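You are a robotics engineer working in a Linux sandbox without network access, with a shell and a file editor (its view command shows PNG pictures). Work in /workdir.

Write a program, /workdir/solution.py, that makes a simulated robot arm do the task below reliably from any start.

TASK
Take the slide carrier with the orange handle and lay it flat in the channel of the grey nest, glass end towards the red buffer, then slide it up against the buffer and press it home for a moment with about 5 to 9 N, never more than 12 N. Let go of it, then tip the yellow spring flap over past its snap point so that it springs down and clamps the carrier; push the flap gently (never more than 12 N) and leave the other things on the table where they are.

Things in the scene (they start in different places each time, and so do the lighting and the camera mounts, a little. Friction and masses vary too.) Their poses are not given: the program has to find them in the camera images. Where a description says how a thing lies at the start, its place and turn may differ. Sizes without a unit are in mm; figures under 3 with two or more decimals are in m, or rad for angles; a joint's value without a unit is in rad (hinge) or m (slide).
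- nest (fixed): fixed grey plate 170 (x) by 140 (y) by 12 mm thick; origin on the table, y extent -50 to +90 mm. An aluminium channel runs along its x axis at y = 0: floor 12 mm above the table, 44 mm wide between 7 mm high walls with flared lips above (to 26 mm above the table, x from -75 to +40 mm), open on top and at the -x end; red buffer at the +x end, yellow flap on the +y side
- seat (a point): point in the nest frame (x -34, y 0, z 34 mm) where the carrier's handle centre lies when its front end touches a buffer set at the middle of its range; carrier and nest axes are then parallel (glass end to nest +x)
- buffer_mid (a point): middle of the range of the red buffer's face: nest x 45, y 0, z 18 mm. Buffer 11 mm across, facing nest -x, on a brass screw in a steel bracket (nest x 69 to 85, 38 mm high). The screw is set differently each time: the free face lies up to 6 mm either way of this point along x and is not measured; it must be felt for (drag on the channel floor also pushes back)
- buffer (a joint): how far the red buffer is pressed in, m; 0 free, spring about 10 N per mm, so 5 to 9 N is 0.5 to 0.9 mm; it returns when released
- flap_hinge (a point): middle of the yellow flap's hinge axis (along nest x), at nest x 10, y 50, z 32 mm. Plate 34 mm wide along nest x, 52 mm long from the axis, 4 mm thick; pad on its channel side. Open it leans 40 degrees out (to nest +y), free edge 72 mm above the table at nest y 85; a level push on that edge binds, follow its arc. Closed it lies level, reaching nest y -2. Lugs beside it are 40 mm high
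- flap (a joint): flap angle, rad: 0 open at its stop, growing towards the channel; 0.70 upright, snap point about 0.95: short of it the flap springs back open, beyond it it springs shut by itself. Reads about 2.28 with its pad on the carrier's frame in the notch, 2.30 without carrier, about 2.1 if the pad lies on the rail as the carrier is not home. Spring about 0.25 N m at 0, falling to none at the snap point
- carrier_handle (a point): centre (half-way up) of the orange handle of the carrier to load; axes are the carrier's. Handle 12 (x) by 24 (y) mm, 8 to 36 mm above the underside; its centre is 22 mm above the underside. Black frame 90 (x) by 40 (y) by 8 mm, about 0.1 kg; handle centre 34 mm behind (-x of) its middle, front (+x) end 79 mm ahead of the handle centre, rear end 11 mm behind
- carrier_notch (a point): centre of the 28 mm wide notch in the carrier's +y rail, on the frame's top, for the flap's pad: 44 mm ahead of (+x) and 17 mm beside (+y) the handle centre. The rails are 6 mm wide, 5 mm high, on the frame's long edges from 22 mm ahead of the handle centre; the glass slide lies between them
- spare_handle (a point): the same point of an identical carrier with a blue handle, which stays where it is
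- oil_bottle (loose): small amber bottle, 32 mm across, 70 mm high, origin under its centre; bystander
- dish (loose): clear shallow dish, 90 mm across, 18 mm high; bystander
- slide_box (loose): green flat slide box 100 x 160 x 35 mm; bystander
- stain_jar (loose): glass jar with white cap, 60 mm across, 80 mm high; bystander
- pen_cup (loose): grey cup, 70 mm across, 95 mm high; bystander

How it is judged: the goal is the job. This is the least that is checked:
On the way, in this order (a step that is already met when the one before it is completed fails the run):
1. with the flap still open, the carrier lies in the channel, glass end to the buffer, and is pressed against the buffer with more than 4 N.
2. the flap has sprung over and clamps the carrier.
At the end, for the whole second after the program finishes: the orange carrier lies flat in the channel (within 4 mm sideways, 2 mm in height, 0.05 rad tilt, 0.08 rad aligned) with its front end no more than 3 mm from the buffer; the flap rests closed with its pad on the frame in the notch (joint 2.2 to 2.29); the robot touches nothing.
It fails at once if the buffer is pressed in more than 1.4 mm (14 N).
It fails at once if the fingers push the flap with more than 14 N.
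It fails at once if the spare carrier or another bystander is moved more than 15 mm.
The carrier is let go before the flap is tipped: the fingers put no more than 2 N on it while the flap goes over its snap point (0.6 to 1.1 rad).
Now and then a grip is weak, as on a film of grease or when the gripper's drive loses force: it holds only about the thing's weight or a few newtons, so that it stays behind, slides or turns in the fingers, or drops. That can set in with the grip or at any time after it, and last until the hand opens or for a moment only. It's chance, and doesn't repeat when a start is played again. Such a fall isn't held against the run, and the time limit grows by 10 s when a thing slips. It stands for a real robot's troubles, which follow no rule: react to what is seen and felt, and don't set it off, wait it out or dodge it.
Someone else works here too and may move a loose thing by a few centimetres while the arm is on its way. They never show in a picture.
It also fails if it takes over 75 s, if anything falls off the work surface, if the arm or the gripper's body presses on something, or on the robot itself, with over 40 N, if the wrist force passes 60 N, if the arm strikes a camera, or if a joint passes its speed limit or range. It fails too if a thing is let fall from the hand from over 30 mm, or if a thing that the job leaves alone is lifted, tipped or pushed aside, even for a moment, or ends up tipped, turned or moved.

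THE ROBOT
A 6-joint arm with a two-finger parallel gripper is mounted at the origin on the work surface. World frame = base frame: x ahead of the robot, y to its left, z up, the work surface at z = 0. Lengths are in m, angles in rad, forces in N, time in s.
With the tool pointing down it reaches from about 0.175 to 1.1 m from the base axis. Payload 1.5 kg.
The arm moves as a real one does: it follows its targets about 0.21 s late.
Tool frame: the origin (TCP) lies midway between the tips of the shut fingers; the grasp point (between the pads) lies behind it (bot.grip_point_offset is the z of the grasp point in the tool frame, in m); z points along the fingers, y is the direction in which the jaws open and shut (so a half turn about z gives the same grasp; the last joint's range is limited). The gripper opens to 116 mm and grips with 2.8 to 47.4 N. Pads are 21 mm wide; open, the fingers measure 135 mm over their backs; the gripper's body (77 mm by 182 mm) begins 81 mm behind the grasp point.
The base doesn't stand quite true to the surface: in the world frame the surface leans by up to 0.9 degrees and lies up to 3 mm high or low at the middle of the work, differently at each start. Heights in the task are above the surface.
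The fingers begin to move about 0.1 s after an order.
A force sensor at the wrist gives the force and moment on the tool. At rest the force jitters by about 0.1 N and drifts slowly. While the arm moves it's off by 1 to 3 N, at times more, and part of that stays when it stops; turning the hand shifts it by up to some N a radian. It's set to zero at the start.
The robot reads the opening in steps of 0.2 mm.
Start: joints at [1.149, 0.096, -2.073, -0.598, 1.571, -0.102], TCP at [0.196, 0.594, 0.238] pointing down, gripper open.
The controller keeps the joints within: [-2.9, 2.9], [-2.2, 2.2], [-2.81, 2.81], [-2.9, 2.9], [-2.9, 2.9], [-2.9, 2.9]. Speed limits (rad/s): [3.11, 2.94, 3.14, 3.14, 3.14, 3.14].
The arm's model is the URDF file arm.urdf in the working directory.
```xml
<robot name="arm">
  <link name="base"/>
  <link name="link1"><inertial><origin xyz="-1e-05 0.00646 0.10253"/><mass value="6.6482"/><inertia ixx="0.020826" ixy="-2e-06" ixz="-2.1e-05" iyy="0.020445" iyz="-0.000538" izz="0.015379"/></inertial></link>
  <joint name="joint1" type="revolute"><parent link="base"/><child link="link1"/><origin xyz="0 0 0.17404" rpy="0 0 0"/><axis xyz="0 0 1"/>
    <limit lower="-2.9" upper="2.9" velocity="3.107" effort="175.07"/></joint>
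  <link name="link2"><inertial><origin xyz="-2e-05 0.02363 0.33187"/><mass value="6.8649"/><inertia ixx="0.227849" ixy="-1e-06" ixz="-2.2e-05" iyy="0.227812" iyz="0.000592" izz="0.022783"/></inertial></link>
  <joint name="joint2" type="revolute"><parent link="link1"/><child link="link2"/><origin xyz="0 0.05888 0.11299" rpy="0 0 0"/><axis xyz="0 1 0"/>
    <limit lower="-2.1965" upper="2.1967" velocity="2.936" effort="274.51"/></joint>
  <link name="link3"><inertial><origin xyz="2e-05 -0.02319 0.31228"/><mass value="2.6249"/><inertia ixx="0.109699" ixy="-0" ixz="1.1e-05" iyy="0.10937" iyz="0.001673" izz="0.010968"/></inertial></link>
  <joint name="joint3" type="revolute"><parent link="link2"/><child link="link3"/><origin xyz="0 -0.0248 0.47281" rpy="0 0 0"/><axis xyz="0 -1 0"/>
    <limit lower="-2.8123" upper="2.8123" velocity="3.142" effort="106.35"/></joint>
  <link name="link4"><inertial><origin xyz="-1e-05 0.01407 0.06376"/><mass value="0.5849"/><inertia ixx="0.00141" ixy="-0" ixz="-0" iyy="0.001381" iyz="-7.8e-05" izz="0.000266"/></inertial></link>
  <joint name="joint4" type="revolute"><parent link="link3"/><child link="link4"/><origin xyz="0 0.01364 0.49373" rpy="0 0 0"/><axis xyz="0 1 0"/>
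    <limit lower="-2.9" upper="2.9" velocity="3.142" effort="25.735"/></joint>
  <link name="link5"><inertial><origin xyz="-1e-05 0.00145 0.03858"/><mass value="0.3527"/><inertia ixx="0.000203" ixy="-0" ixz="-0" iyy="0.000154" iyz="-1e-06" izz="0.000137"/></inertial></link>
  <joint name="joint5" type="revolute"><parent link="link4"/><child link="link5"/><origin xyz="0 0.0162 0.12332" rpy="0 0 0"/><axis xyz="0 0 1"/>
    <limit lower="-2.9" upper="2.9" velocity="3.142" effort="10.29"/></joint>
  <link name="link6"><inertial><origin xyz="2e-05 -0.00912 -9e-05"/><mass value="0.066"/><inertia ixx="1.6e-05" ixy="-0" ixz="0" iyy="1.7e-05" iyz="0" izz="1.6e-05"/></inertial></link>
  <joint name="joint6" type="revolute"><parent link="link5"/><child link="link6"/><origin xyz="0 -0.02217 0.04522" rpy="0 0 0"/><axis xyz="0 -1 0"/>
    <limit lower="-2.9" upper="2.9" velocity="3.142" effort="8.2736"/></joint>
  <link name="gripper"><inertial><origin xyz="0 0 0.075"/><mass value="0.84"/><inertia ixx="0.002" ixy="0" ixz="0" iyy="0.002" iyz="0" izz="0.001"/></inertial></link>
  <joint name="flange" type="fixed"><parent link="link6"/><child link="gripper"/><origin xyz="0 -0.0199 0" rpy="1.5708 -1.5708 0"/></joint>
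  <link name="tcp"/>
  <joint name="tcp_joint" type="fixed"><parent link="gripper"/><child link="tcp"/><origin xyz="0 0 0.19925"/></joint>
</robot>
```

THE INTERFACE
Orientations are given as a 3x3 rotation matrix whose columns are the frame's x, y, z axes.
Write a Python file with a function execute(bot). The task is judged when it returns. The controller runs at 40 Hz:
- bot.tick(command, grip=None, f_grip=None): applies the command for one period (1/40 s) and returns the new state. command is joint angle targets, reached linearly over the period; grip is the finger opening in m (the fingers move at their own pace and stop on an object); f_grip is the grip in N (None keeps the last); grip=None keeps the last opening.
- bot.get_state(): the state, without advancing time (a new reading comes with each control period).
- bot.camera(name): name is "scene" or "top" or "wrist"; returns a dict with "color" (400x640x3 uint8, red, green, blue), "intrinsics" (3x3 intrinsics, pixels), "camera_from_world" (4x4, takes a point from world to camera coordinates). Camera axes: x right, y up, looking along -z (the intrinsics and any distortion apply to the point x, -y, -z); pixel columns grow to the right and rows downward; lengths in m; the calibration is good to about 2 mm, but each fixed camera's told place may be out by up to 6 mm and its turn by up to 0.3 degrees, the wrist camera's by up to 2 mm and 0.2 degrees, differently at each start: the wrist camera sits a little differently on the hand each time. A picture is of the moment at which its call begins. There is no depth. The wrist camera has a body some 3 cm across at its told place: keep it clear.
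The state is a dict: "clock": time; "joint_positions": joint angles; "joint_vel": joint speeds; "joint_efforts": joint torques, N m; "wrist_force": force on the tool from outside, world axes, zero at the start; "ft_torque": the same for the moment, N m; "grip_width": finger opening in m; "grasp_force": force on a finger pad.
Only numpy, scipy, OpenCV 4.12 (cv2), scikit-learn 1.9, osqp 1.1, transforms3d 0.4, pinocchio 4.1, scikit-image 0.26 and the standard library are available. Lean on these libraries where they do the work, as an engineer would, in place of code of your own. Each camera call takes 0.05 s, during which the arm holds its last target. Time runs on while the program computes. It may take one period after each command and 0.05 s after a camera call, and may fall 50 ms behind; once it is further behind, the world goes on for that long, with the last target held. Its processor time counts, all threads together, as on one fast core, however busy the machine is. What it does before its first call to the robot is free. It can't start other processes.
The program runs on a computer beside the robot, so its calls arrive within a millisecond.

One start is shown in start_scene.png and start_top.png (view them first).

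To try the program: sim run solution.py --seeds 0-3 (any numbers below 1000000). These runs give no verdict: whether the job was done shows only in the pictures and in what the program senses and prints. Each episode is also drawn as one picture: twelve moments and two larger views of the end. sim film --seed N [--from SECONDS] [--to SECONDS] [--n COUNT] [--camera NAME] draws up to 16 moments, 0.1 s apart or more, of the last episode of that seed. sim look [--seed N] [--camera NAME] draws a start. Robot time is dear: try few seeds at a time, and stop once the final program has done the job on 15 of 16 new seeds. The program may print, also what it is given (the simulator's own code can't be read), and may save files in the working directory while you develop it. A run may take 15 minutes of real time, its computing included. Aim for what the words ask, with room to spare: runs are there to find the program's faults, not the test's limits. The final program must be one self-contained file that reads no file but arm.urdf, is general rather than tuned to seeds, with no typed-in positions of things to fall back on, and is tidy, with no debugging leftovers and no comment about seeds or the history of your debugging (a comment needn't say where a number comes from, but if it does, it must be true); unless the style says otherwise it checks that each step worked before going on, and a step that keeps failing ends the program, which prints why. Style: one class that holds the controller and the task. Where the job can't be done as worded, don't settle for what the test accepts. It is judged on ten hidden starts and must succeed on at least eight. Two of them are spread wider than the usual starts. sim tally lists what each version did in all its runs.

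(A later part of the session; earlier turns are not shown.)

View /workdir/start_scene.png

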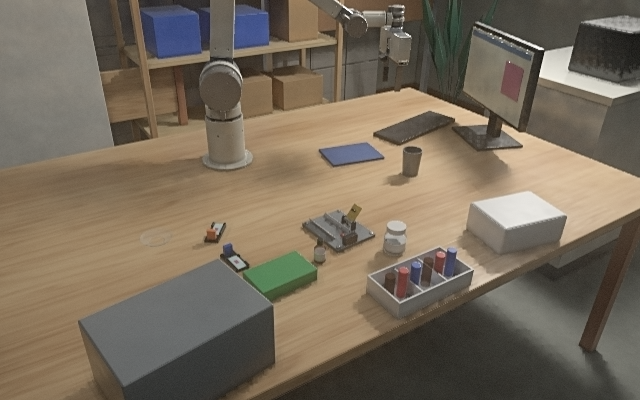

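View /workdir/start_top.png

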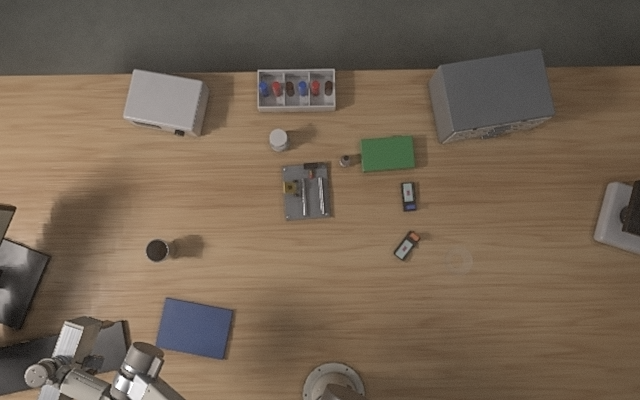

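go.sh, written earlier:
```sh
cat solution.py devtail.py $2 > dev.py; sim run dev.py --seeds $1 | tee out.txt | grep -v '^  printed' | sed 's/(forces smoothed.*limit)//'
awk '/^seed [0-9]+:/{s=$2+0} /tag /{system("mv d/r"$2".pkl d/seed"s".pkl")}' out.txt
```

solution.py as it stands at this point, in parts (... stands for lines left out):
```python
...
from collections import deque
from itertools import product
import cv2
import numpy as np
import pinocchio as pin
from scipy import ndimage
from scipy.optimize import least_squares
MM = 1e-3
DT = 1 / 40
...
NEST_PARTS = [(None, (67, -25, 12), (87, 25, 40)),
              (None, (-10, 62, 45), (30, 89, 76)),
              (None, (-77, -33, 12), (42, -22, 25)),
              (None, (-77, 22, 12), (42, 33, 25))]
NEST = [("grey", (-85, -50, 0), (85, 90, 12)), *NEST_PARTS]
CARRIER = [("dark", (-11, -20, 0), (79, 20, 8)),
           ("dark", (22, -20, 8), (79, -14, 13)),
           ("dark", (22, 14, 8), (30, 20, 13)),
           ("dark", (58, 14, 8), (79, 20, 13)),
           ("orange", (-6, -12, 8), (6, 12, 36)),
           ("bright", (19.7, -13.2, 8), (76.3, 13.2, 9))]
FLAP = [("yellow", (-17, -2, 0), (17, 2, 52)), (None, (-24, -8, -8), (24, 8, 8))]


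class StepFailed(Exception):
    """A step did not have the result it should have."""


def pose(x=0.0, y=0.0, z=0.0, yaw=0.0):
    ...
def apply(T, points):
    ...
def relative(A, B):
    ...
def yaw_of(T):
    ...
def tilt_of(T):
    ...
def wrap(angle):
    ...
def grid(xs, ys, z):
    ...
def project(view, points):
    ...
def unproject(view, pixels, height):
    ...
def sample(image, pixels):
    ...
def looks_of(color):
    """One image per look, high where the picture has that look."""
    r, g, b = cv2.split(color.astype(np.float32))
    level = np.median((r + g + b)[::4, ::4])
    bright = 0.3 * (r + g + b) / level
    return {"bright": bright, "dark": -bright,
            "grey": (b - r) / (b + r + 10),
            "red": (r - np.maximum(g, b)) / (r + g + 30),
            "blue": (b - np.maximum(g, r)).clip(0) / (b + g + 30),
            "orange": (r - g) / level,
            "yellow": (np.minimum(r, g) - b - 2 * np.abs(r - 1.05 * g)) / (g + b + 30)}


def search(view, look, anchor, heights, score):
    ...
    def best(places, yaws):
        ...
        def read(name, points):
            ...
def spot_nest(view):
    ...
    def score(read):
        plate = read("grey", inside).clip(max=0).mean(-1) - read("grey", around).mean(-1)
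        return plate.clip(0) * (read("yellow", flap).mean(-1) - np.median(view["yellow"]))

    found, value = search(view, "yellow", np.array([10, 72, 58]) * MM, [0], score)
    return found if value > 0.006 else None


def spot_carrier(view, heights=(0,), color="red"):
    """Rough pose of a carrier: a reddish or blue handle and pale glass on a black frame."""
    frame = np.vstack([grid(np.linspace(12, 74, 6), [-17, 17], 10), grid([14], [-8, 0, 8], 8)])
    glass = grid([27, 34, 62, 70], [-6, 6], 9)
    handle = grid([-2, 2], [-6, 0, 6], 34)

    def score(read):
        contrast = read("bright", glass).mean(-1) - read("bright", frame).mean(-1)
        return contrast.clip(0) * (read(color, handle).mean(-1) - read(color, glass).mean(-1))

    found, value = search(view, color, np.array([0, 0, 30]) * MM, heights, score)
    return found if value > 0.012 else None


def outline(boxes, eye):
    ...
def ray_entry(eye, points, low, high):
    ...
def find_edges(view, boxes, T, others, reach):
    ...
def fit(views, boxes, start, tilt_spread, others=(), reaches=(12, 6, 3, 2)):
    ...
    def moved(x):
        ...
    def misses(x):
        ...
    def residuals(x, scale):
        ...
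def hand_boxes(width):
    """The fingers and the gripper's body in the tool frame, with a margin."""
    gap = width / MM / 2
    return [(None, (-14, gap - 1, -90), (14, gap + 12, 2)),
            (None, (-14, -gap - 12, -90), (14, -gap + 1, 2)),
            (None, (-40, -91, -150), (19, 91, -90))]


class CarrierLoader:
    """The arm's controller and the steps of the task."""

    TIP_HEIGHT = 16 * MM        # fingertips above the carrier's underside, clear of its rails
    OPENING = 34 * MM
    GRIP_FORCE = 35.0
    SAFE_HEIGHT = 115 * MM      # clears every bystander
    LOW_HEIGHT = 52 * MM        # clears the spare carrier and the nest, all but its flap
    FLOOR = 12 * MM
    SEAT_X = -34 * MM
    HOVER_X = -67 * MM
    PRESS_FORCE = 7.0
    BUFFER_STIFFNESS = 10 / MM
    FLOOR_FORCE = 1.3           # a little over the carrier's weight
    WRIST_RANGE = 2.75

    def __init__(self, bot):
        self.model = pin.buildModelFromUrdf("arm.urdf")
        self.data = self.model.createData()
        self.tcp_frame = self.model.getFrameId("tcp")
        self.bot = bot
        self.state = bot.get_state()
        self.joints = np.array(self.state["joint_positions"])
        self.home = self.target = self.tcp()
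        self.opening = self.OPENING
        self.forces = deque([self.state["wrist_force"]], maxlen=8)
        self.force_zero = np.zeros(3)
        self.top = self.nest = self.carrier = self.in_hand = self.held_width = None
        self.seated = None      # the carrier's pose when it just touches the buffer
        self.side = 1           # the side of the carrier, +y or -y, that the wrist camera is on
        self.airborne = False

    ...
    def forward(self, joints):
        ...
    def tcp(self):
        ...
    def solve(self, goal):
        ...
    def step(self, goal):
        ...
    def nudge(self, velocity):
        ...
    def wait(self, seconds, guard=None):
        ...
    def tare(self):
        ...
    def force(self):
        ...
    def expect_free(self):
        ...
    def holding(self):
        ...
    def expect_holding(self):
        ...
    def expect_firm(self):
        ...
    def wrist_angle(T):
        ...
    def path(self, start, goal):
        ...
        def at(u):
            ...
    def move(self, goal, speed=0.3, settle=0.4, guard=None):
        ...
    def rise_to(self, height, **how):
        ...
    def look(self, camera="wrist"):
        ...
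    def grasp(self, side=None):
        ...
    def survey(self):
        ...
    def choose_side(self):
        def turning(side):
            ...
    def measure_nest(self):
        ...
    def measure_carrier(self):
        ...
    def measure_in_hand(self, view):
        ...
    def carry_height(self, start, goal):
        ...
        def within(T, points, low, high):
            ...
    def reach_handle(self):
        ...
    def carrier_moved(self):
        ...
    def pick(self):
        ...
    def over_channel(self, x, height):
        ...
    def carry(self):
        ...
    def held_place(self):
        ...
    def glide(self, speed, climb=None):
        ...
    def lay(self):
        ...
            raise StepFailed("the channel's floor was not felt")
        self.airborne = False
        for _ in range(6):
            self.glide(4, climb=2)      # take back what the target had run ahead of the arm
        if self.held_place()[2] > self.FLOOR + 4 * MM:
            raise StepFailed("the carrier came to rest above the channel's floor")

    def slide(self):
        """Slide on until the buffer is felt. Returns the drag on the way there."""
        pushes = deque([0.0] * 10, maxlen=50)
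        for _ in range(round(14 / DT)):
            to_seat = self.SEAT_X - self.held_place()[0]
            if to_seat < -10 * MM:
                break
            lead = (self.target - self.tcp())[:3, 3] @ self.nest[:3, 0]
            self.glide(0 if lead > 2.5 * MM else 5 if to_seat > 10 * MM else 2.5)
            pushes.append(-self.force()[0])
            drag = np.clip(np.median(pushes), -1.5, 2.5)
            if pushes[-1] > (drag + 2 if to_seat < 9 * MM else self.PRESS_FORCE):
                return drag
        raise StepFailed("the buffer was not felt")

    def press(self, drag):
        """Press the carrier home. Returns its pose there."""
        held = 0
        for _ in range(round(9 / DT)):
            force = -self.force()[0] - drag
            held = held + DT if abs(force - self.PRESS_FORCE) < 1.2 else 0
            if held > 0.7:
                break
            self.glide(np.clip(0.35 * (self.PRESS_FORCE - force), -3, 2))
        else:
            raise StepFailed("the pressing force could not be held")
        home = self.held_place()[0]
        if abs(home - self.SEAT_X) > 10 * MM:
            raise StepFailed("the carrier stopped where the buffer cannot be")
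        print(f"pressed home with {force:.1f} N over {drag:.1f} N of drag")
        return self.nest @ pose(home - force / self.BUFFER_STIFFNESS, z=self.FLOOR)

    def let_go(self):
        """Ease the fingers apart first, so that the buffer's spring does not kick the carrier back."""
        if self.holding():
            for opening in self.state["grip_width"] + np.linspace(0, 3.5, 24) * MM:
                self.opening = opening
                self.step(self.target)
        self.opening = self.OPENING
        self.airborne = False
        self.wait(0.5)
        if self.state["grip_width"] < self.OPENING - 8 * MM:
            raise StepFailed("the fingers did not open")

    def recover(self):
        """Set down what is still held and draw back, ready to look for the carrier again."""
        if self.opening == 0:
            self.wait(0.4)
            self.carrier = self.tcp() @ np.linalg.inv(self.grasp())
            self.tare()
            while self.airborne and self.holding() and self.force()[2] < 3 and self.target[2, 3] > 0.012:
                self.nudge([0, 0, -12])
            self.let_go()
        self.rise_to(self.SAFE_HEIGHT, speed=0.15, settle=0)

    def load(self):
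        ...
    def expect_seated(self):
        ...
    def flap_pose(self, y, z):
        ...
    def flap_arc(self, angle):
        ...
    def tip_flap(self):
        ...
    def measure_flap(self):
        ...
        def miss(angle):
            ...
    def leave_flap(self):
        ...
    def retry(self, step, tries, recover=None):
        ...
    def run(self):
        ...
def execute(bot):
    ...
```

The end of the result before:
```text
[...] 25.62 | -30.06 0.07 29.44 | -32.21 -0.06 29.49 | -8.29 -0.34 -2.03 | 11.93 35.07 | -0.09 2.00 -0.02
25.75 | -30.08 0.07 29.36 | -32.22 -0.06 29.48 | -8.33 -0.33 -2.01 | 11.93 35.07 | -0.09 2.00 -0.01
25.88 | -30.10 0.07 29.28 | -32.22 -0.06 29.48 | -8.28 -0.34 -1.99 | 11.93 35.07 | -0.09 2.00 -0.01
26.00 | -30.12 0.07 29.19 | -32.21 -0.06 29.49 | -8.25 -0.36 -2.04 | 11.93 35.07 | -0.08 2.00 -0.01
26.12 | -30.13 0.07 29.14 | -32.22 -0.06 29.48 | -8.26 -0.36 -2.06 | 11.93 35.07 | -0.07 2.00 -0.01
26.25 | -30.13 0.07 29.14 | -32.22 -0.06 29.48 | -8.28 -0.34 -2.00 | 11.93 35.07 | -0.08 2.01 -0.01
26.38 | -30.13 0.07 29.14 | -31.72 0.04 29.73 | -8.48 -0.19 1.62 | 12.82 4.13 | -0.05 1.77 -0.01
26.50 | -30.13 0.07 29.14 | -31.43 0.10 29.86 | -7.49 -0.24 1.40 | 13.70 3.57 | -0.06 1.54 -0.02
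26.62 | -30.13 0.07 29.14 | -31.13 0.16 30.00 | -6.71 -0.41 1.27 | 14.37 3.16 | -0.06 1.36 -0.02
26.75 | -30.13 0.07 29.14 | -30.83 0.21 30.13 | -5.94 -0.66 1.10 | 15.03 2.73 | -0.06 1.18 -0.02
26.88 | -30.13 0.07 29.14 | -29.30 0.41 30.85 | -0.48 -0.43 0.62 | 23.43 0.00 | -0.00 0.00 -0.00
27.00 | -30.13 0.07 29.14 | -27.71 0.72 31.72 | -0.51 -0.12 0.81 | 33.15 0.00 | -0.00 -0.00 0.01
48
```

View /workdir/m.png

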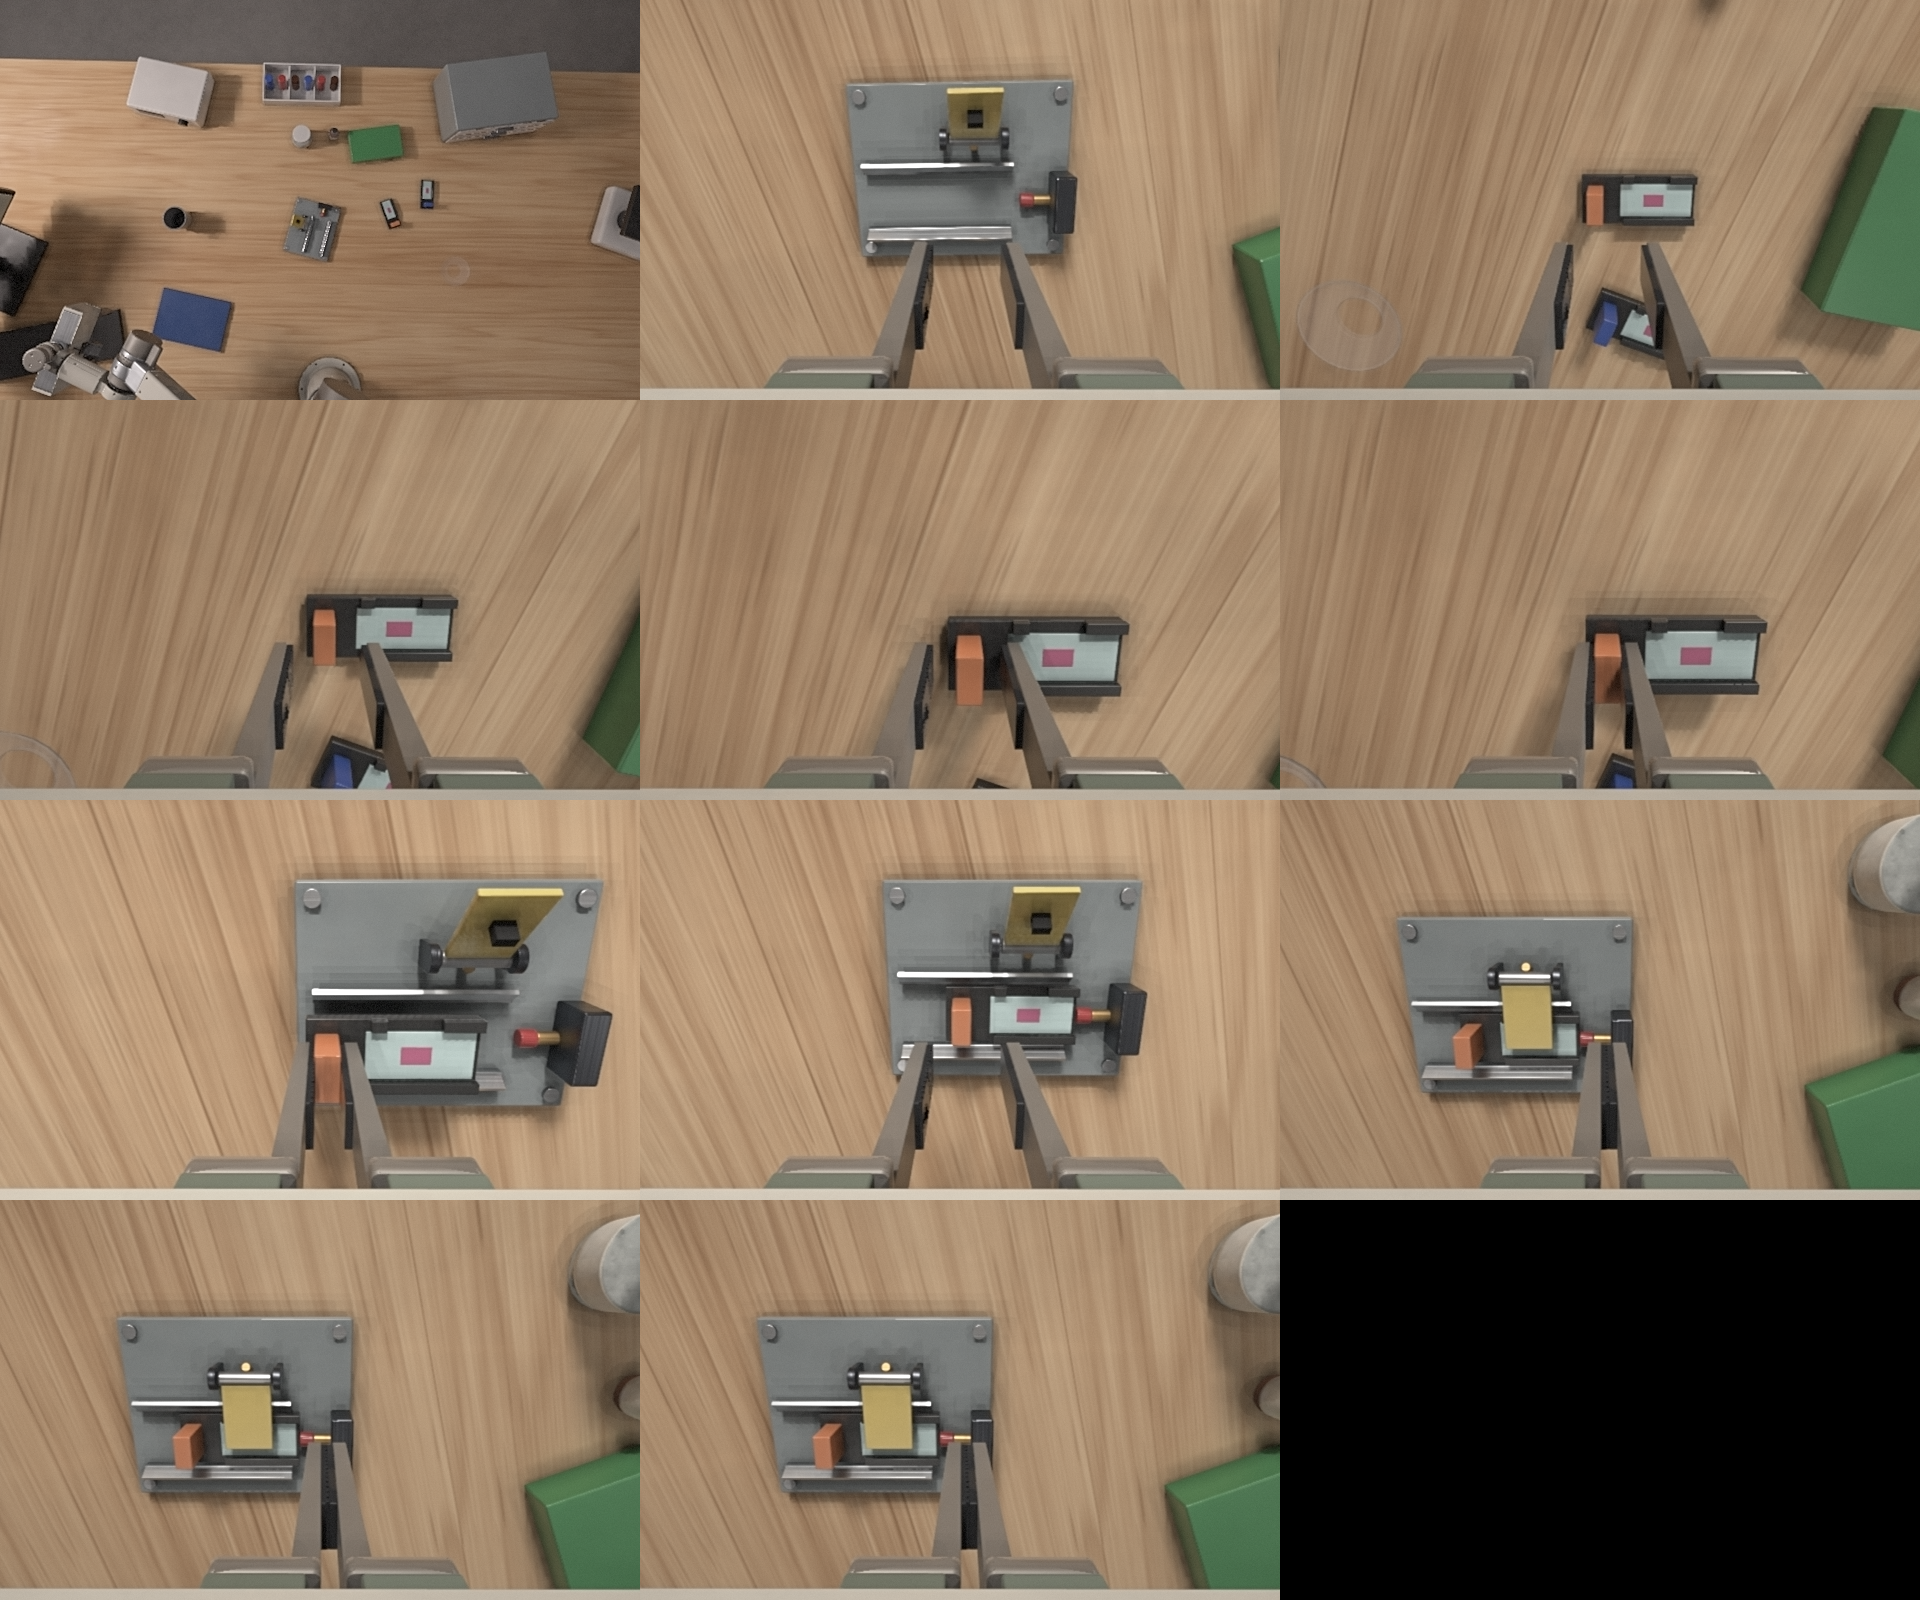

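```bash
cd /workdir; cat > ed.py <<'E'
s=open('solution.py').read()
def rep(a,b):
    global s
    assert s.count(a)==1,a
    s=s.replace(a,b);open('solution.py','w').write(s)
def between(a,b,new):
    global s
    i=s.index(a);j=s.index(b,i);s=s[:i]+new+s[j:];open('solution.py','w').write(s)
E
python - <<'E'
from ed import *
rep('''"yellow": (np.minimum(r, g) - b - 2 * np.abs(r - 1.05 * g)) / (g + b + 30)}''','''"vivid": (np.abs(r - g) + np.abs(g - b)) / (r + g + b + 20),
            "yellow": (np.minimum(r, g) - b - 1.2 * np.abs(r - g)) / (g + b + 30)}''')
between('        plate = read("grey"','def spot_carrier','''        plate = read("vivid", around).clip(max=table).mean(-1) - read("vivid", inside).mean(-1)
        return (plate / table).clip(0) ** 2 * (read("yellow", flap).mean(-1) / 0.06).clip(0.1, 1)

    table = np.median(view["vivid"])
    found, value = search(view, "yellow", np.array([10, 72, 58]) * MM, [0], score)
    return found if value > 0.15 else None


''')
E
cat > t2.py <<'E'
import solution as S,pickle,glob
from solution import *
top=pickle.load(open('d/s0.pkl','rb'))['top']
_s=S.search;vals=[]
def sr(*a):
    r=_s(*a);vals.append(r[1]);return r
S.search=sr
def draw(I,v,B,T,c,s=1):
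    if T is None: print('NONE');return
    e=apply(np.linalg.inv(T),np.linalg.inv(v['camera_from_world'])[:3,3])
    for p in project(v,apply(T,outline(B,e)[0])): cv2.circle(I,tuple(np.round((p+.5)*s-.5).astype(int)),s//3,c,-1)
if __name__=='__main__':
  O=[]
  for i in range(48):
    v=dict(top);I=cv2.imread(f'tops/{i}.png');v.update(looks_of(I[...,::-1]))
    N=spot_nest(v);C=spot_carrier(v,(0,.012));B=spot_carrier(v,color='blue')
    draw(I,v,NEST,N,(0,255,0));draw(I,v,CARRIER[:1],C,(0,0,255));draw(I,v,CARRIER[:1],B,(255,255,0));I=I[100:290,205:515].copy();cv2.putText(I,str(i),(2,185),0,.5,(0,0,0));O.append(I)
  V=np.array(vals).reshape(-1,3);print(np.sort(V,0)[[0,1,2,24,-1]])
  cv2.imwrite('m.png',np.vstack([np.hstack(O[i:i+6]) for i in range(0,48,6)]))
E
python t2.py
cat > t3.py <<'E'
from t2 import *
L,V,N,M,nest,car=pickle.load(open('d/seed2.pkl','rb'))
v=V[8];v.update(looks_of(v['color']));nest,_=fit([v],NEST,nest,.002)
O=[]
for a in (2.28,2.1):
    T=nest@pose(.01,.05,.032);T[:3,:3]=T[:3,:3]@pin.exp3(np.array([a-.7,0,0]))
    I=cv2.resize(v['color'][...,::-1],None,fx=8,fy=8,interpolation=cv2.INTER_CUBIC);draw(I,v,FLAP,T,(255,0,0),8);O.append(I[155*8:270*8,190*8:300*8])
cv2.imwrite('m2.png',np.hstack(O))
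E
python t3.py
```

View /workdir/m.png

View /workdir/m2.png

```text
[[0.20075962 0.02988996 0.01876124]
 [0.2744869  0.03338981 0.02311436]
 [0.33157447 0.03493115 0.03165422]
 [0.43123353 0.06036756 0.04554106]
 [0.53528756 0.0942402  0.05949974]]
```

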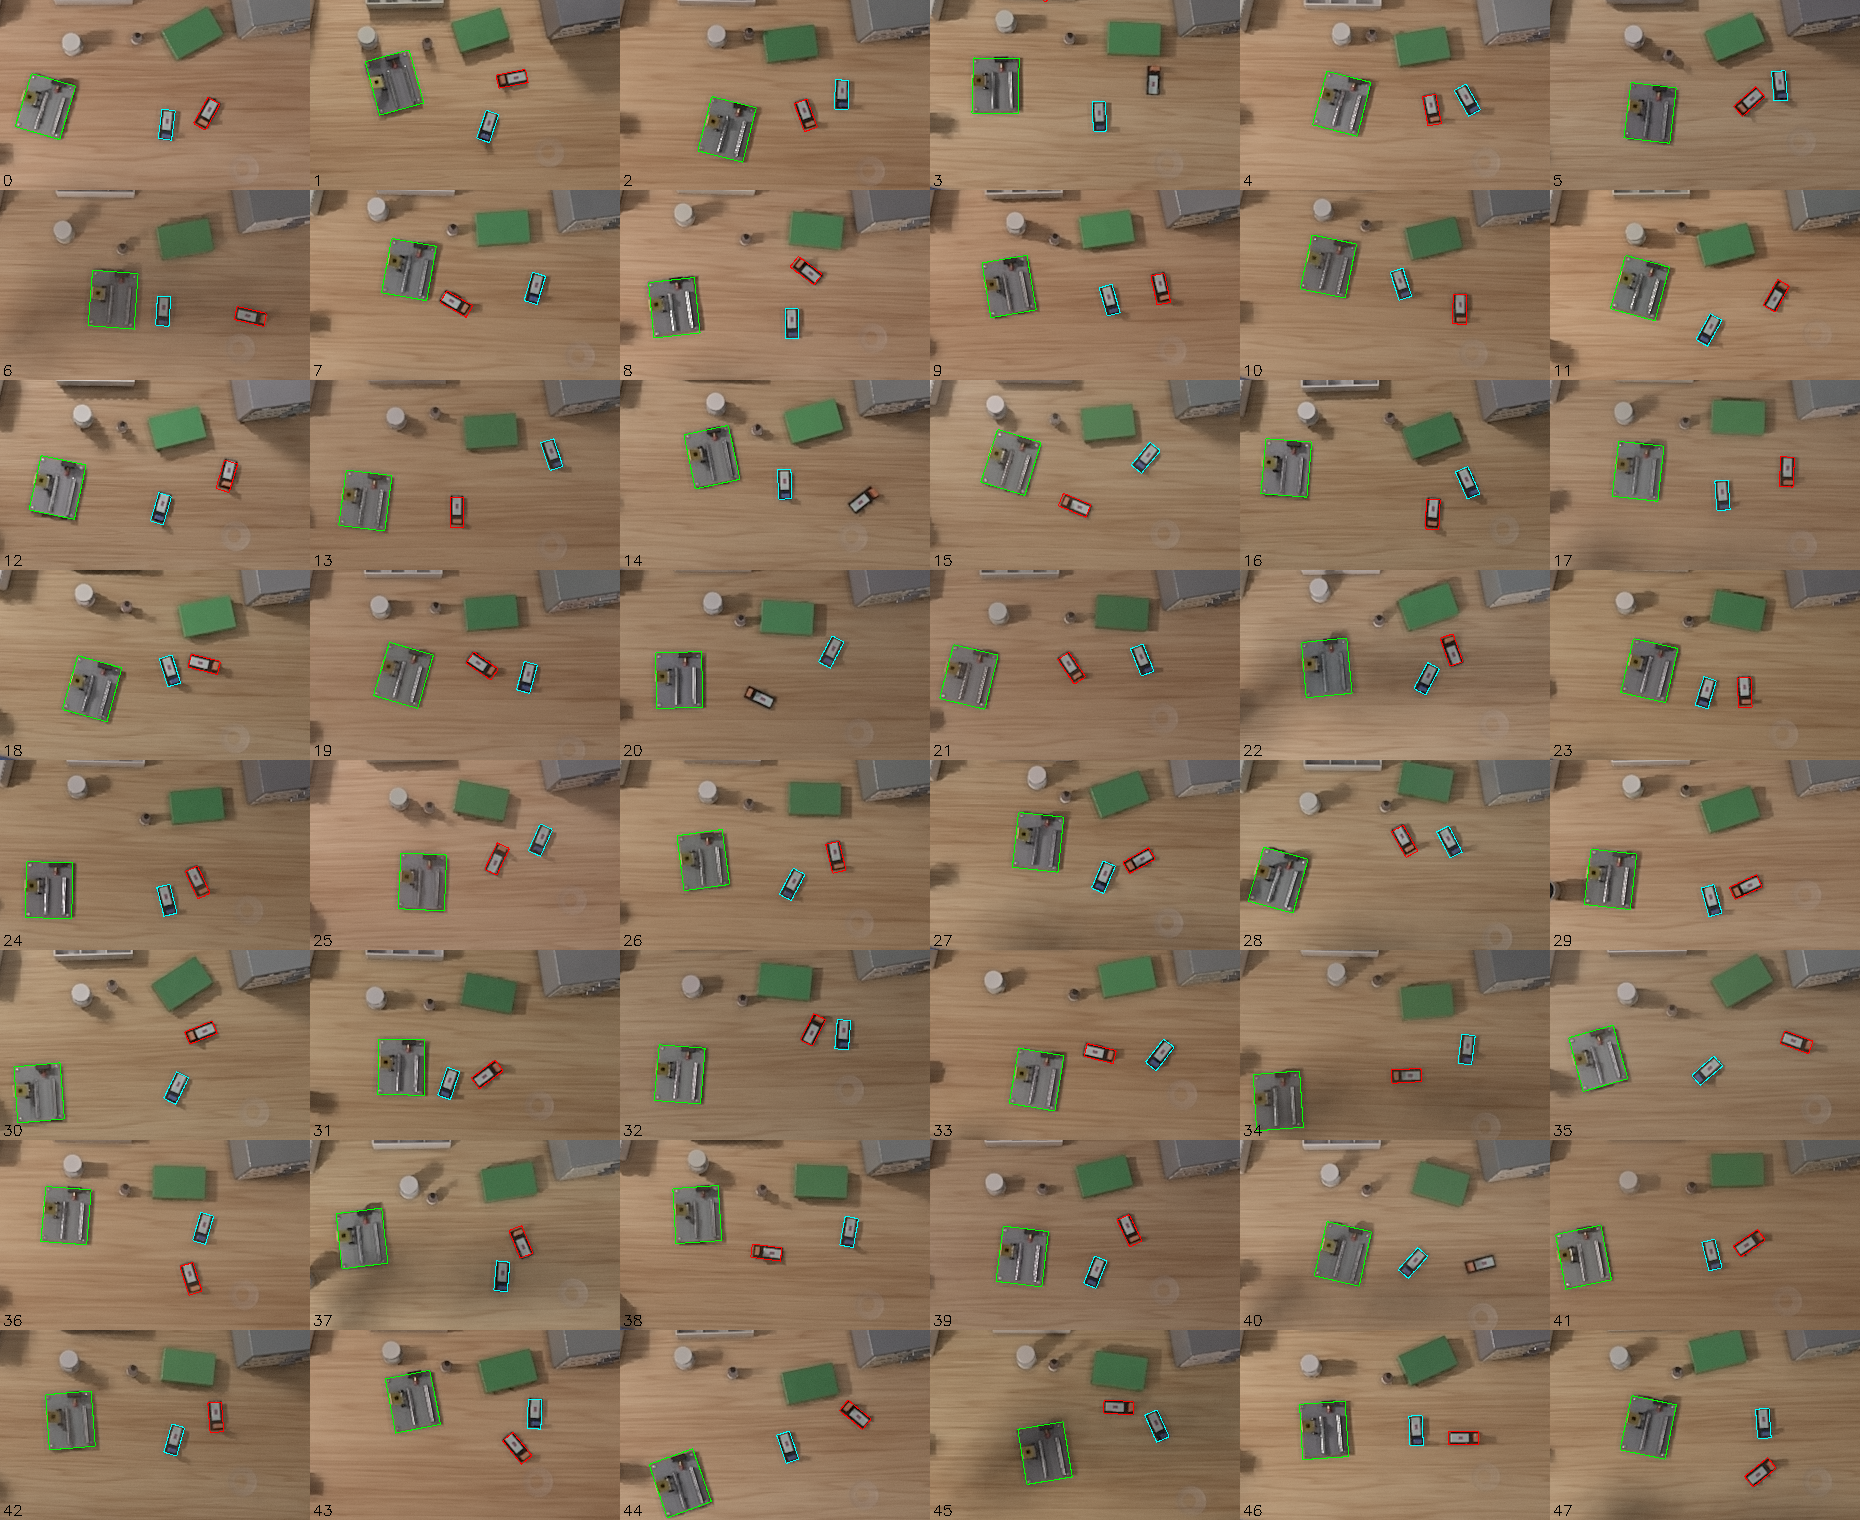

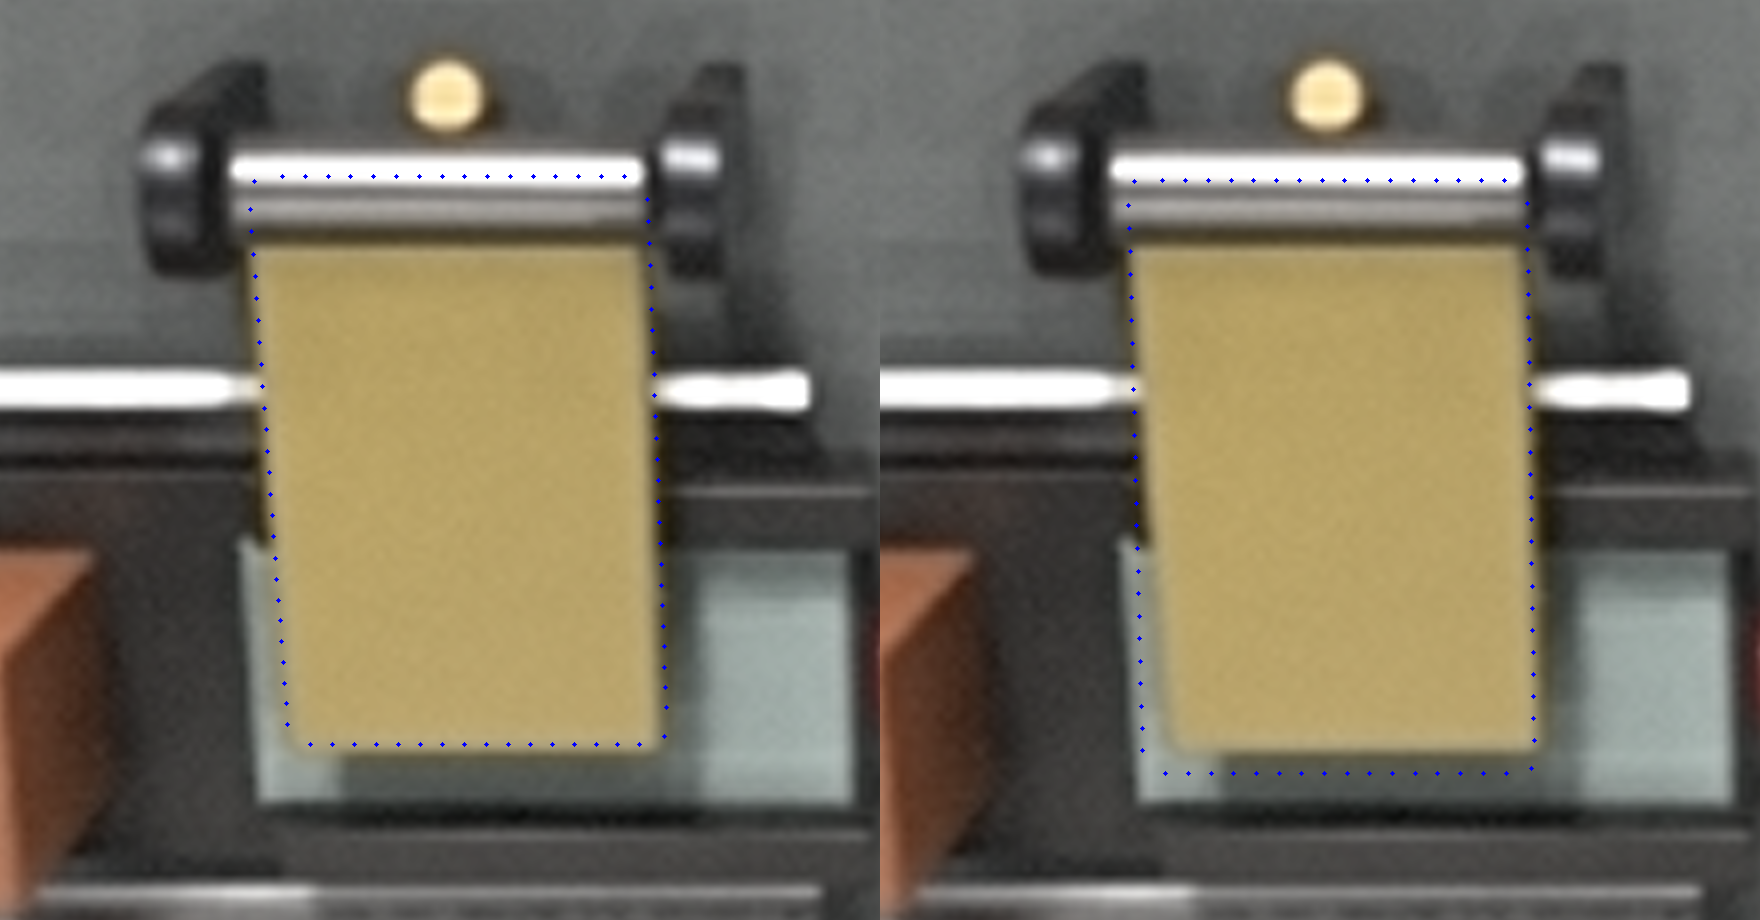

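```bash
cd /workdir; python - <<'E'
from ed import *
rep('''        contrast = read("bright", glass).mean(-1) - read("bright", frame).mean(-1)
''','''        pale, black = read("bright", glass), read("bright", frame)
        contrast = (pale.mean(-1) - pale.std(-1) - black.mean(-1) - black.std(-1)) / (pale.mean(-1) + 0.1)
''')
rep('''(read(color, handle).mean(-1) - read(color, glass).mean(-1))''','''(read(color, handle).mean(-1) - read(color, glass).mean(-1)).clip(0, 0.15)''')
rep("value > 0.012","value > 0.025")
rep('''            "orange": (r - g) / level,
''','''            "orange": (r - g) / level, "gold": ((r + g) / 2 - b) / level,
''')
rep('FLAP = [("yellow"','FLAP = [("gold"')
rep('''high where the picture has that look."""''','''high where the picture has that look.

    Ratios stand up to shadows; the plain differences ("orange", "gold") keep edges in place.
    """''')
between("    def glide","    def lay",'''    def glide(self, speed, climb):
        """One period along the channel, in mm/s, yielding to its walls."""
        sideways = self.force()[1]
        self.nudge([speed, np.clip(0.4 * (sideways - np.clip(sideways, -0.7, 0.7)), -2, 2), climb])
        self.expect_firm()

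''')
between("    def slide","        self.opening = self.OPENING\n        self.airborne",'''    def slide(self):
        """Slide on until the buffer is felt. Returns the drag on the way there.

        The hand takes the carrier's weight for the last stretch, so that little drag is left.
        """
        pushes = deque([0.0] * 10, maxlen=40)
        relief = 0.4
        for _ in range(round(14 / DT)):
            to_seat = self.SEAT_X - self.held_place()[0]
            if to_seat < -10 * MM:
                break
            lead = (self.target - self.tcp())[:3, 3] @ self.nest[:3, 0]
            speed = 0.5 if lead > 2.5 * MM else 5 if to_seat > 10 * MM else 2.5
            slope = np.clip(0.06 * (self.force()[2] - self.FLOOR_FORCE), 0, self.MAX_SLOPE)
            if to_seat < 16 * MM and relief > 0:
                slope = max(slope, 0.15)
                relief -= slope * speed * DT
            self.glide(speed, slope * speed)
            pushes.append(-self.force()[0])
            drag = np.clip(np.median(pushes), -1.5, 2.5)
            if pushes[-1] > (drag + 2 if to_seat < 9 * MM else self.PRESS_FORCE):
                return drag
        raise StepFailed("the buffer was not felt")

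    def press(self, drag):
        """Press the carrier home. Returns its pose there."""
        held = 0
        for _ in range(round(9 / DT)):
            force = -self.force()[0] - drag
            short = self.PRESS_FORCE - force
            held = held + DT if short < 1.2 else 0
            if held > 0.6 or short < -3:
                break
            speed = np.clip(0.45 * short, 0, 2)
            self.glide(speed, speed * self.MAX_SLOPE * np.clip(self.force()[2] - 0.5, 0, 1))
        else:
            raise StepFailed("the pressing force was not reached")
        home = self.held_place()[0]
        if abs(home - self.SEAT_X) > 10 * MM:
            raise StepFailed("the carrier stopped where the buffer cannot be")
        print(f"pressed home with {force:.1f} N")
        return self.nest @ pose(home - force / self.BUFFER_STIFFNESS, z=self.FLOOR)

    def let_go(self):
        """Ease the fingers apart first, so that the buffer's spring does not kick the carrier back."""
        if self.holding():
            relaxed = pose(*np.clip(self.force()[0], -8, 0) * 0.2 * MM * self.nest[:3, 0]) @ self.tcp()
            for opening in self.state["grip_width"] + np.linspace(0, 7, 28) * MM:
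                self.opening = opening
                self.step(relaxed)
''')
rep("    WRIST_RANGE = 2.75\n","    MAX_SLOPE = 0.35            # a steeper climb along the channel would reverse the shoulder\n")
E
python t2.py; cat > t4.py <<'E'
from t2 import *
R=[]
for i in range(48):
    v=dict(top);I=cv2.imread(f'tops/{i}.png');v.update(looks_of(I[...,::-1]));vals.clear()
    N=spot_nest(v);C=spot_carrier(v,(0,.012));med=np.median(I[200:300,250:550],(0,1))
    cv2.circle(I,tuple(project(v,apply(C,[.034,0,.01])).astype(int)),18,med.tolist(),-1);v.update(looks_of(I[...,::-1]));spot_carrier(v,(0,.012))
    cv2.circle(I,tuple(project(v,apply(N,[0,0.02,.01])).astype(int)),38,med.tolist(),-1);v.update(looks_of(I[...,::-1]));spot_nest(v);R.append(list(vals))
R=np.array(R);print('nest true,car true,car false,nest false');print(np.sort(R,0)[[0,1,2,24,-2,-1]].round(3));print((R[:,1]/R[:,2]).min(),(R[:,0]/R[:,3]).min())
E
python t4.py; bash go.sh 1-3
```

View /workdir/m.png

```text
NONE
NONE
NONE
NONE
NONE
NONE
NONE
[[0.20075962 0.00527967 0.03587855]
 [0.2744869  0.00672439 0.04340374]
 [0.33157447 0.00683874 0.05640053]
 [0.43123353 0.08107968 0.07817805]
 [0.53528756 0.09725515 0.09314158]]
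seed 1: ran (1.63 s, 0.18 s of it while the program computed)
  peaks : {'wrist_N': 0.04, 'joint_speed': 0.0}
    survey at 0.0 s: the top camera does not show the nest and an upright orange carrier
    survey at 0.0 s: the top camera does not show the nest and an upright orange carrier
    survey at 0.0 s: the top camera does not show the nest and an upright orange carrier
    giving up: the top camera does not show the nest and an upright orange carrier
    tag 43969
seed 2: ran (36.97 s, 0.67 s of it while the program computed)
  peaks : {'wrist_N': 8.14, 'joint_speed': 0.49}; upsets: ['carrier was moved 19 mm at 3.8 s']
    carry 0.052 side 1
    pressed home with 6.9 N
    home -0.0329 held [-32.24  -0.01  11.9 ]
    press peak [7.43 1.11 4.88] 8.9
    seat [0.01 0.7  0.86] [-0.02 -0.1   0.24]
    flap 2.24
    tip_flap peak [1.68 3.82 4.4 ] 5.8
    seat [-0.26  1.07  0.44] [ 0.26 -0.11  0.05]
    done: the carrier is home and clamped
    tag 15797
seed 3: ran (39.03 s, 0.42 s of it while the program computed)
  peaks : {'wrist_N': 8.36, 'joint_speed': 0.64}; upsets: ['carrier was moved 25 mm at 4.0 s']
    carry 0.115 side 1
    pressed home with 6.8 N
    home -0.0397 held [-39.     0.05  12.31]
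    press peak [7.12 1.   5.59] 9.1
    seat [-0.18  1.1   1.87] [ 0.13 -0.37 -0.11]
    flap 2.22
    tip_flap peak [1.92 4.27 4.08] 5.8
    seat [-0.61  1.09  0.31] [ 0.55 -0.46 -0.73]
    done: the carrier is home and clamped
    tag 9318
seed 2 drawn, picture: /workdir/pics/film_9_2.png
seed 3 drawn, picture: /workdir/pics/film_9_3.png
3 run
Traceback (most recent call last):
  File "/workdir/t4.py", line 6, in <module>
    cv2.circle(I,tuple(project(v,apply(C,[.034,0,.01])).astype(int)),18,med.tolist(),-1);v.update(looks_of(I[...,::-1]));spot_carrier(v,(0,.012))
                                 ~~~~~^^^^^^^^^^^^^^^^
  File "/workdir/solution.py", line 43, in apply
    return np.asarray(points) @ T[:3, :3].T + T[:3, 3]
                                ~^^^^^^^^
TypeError: 'NoneType' object is not subscriptable
```

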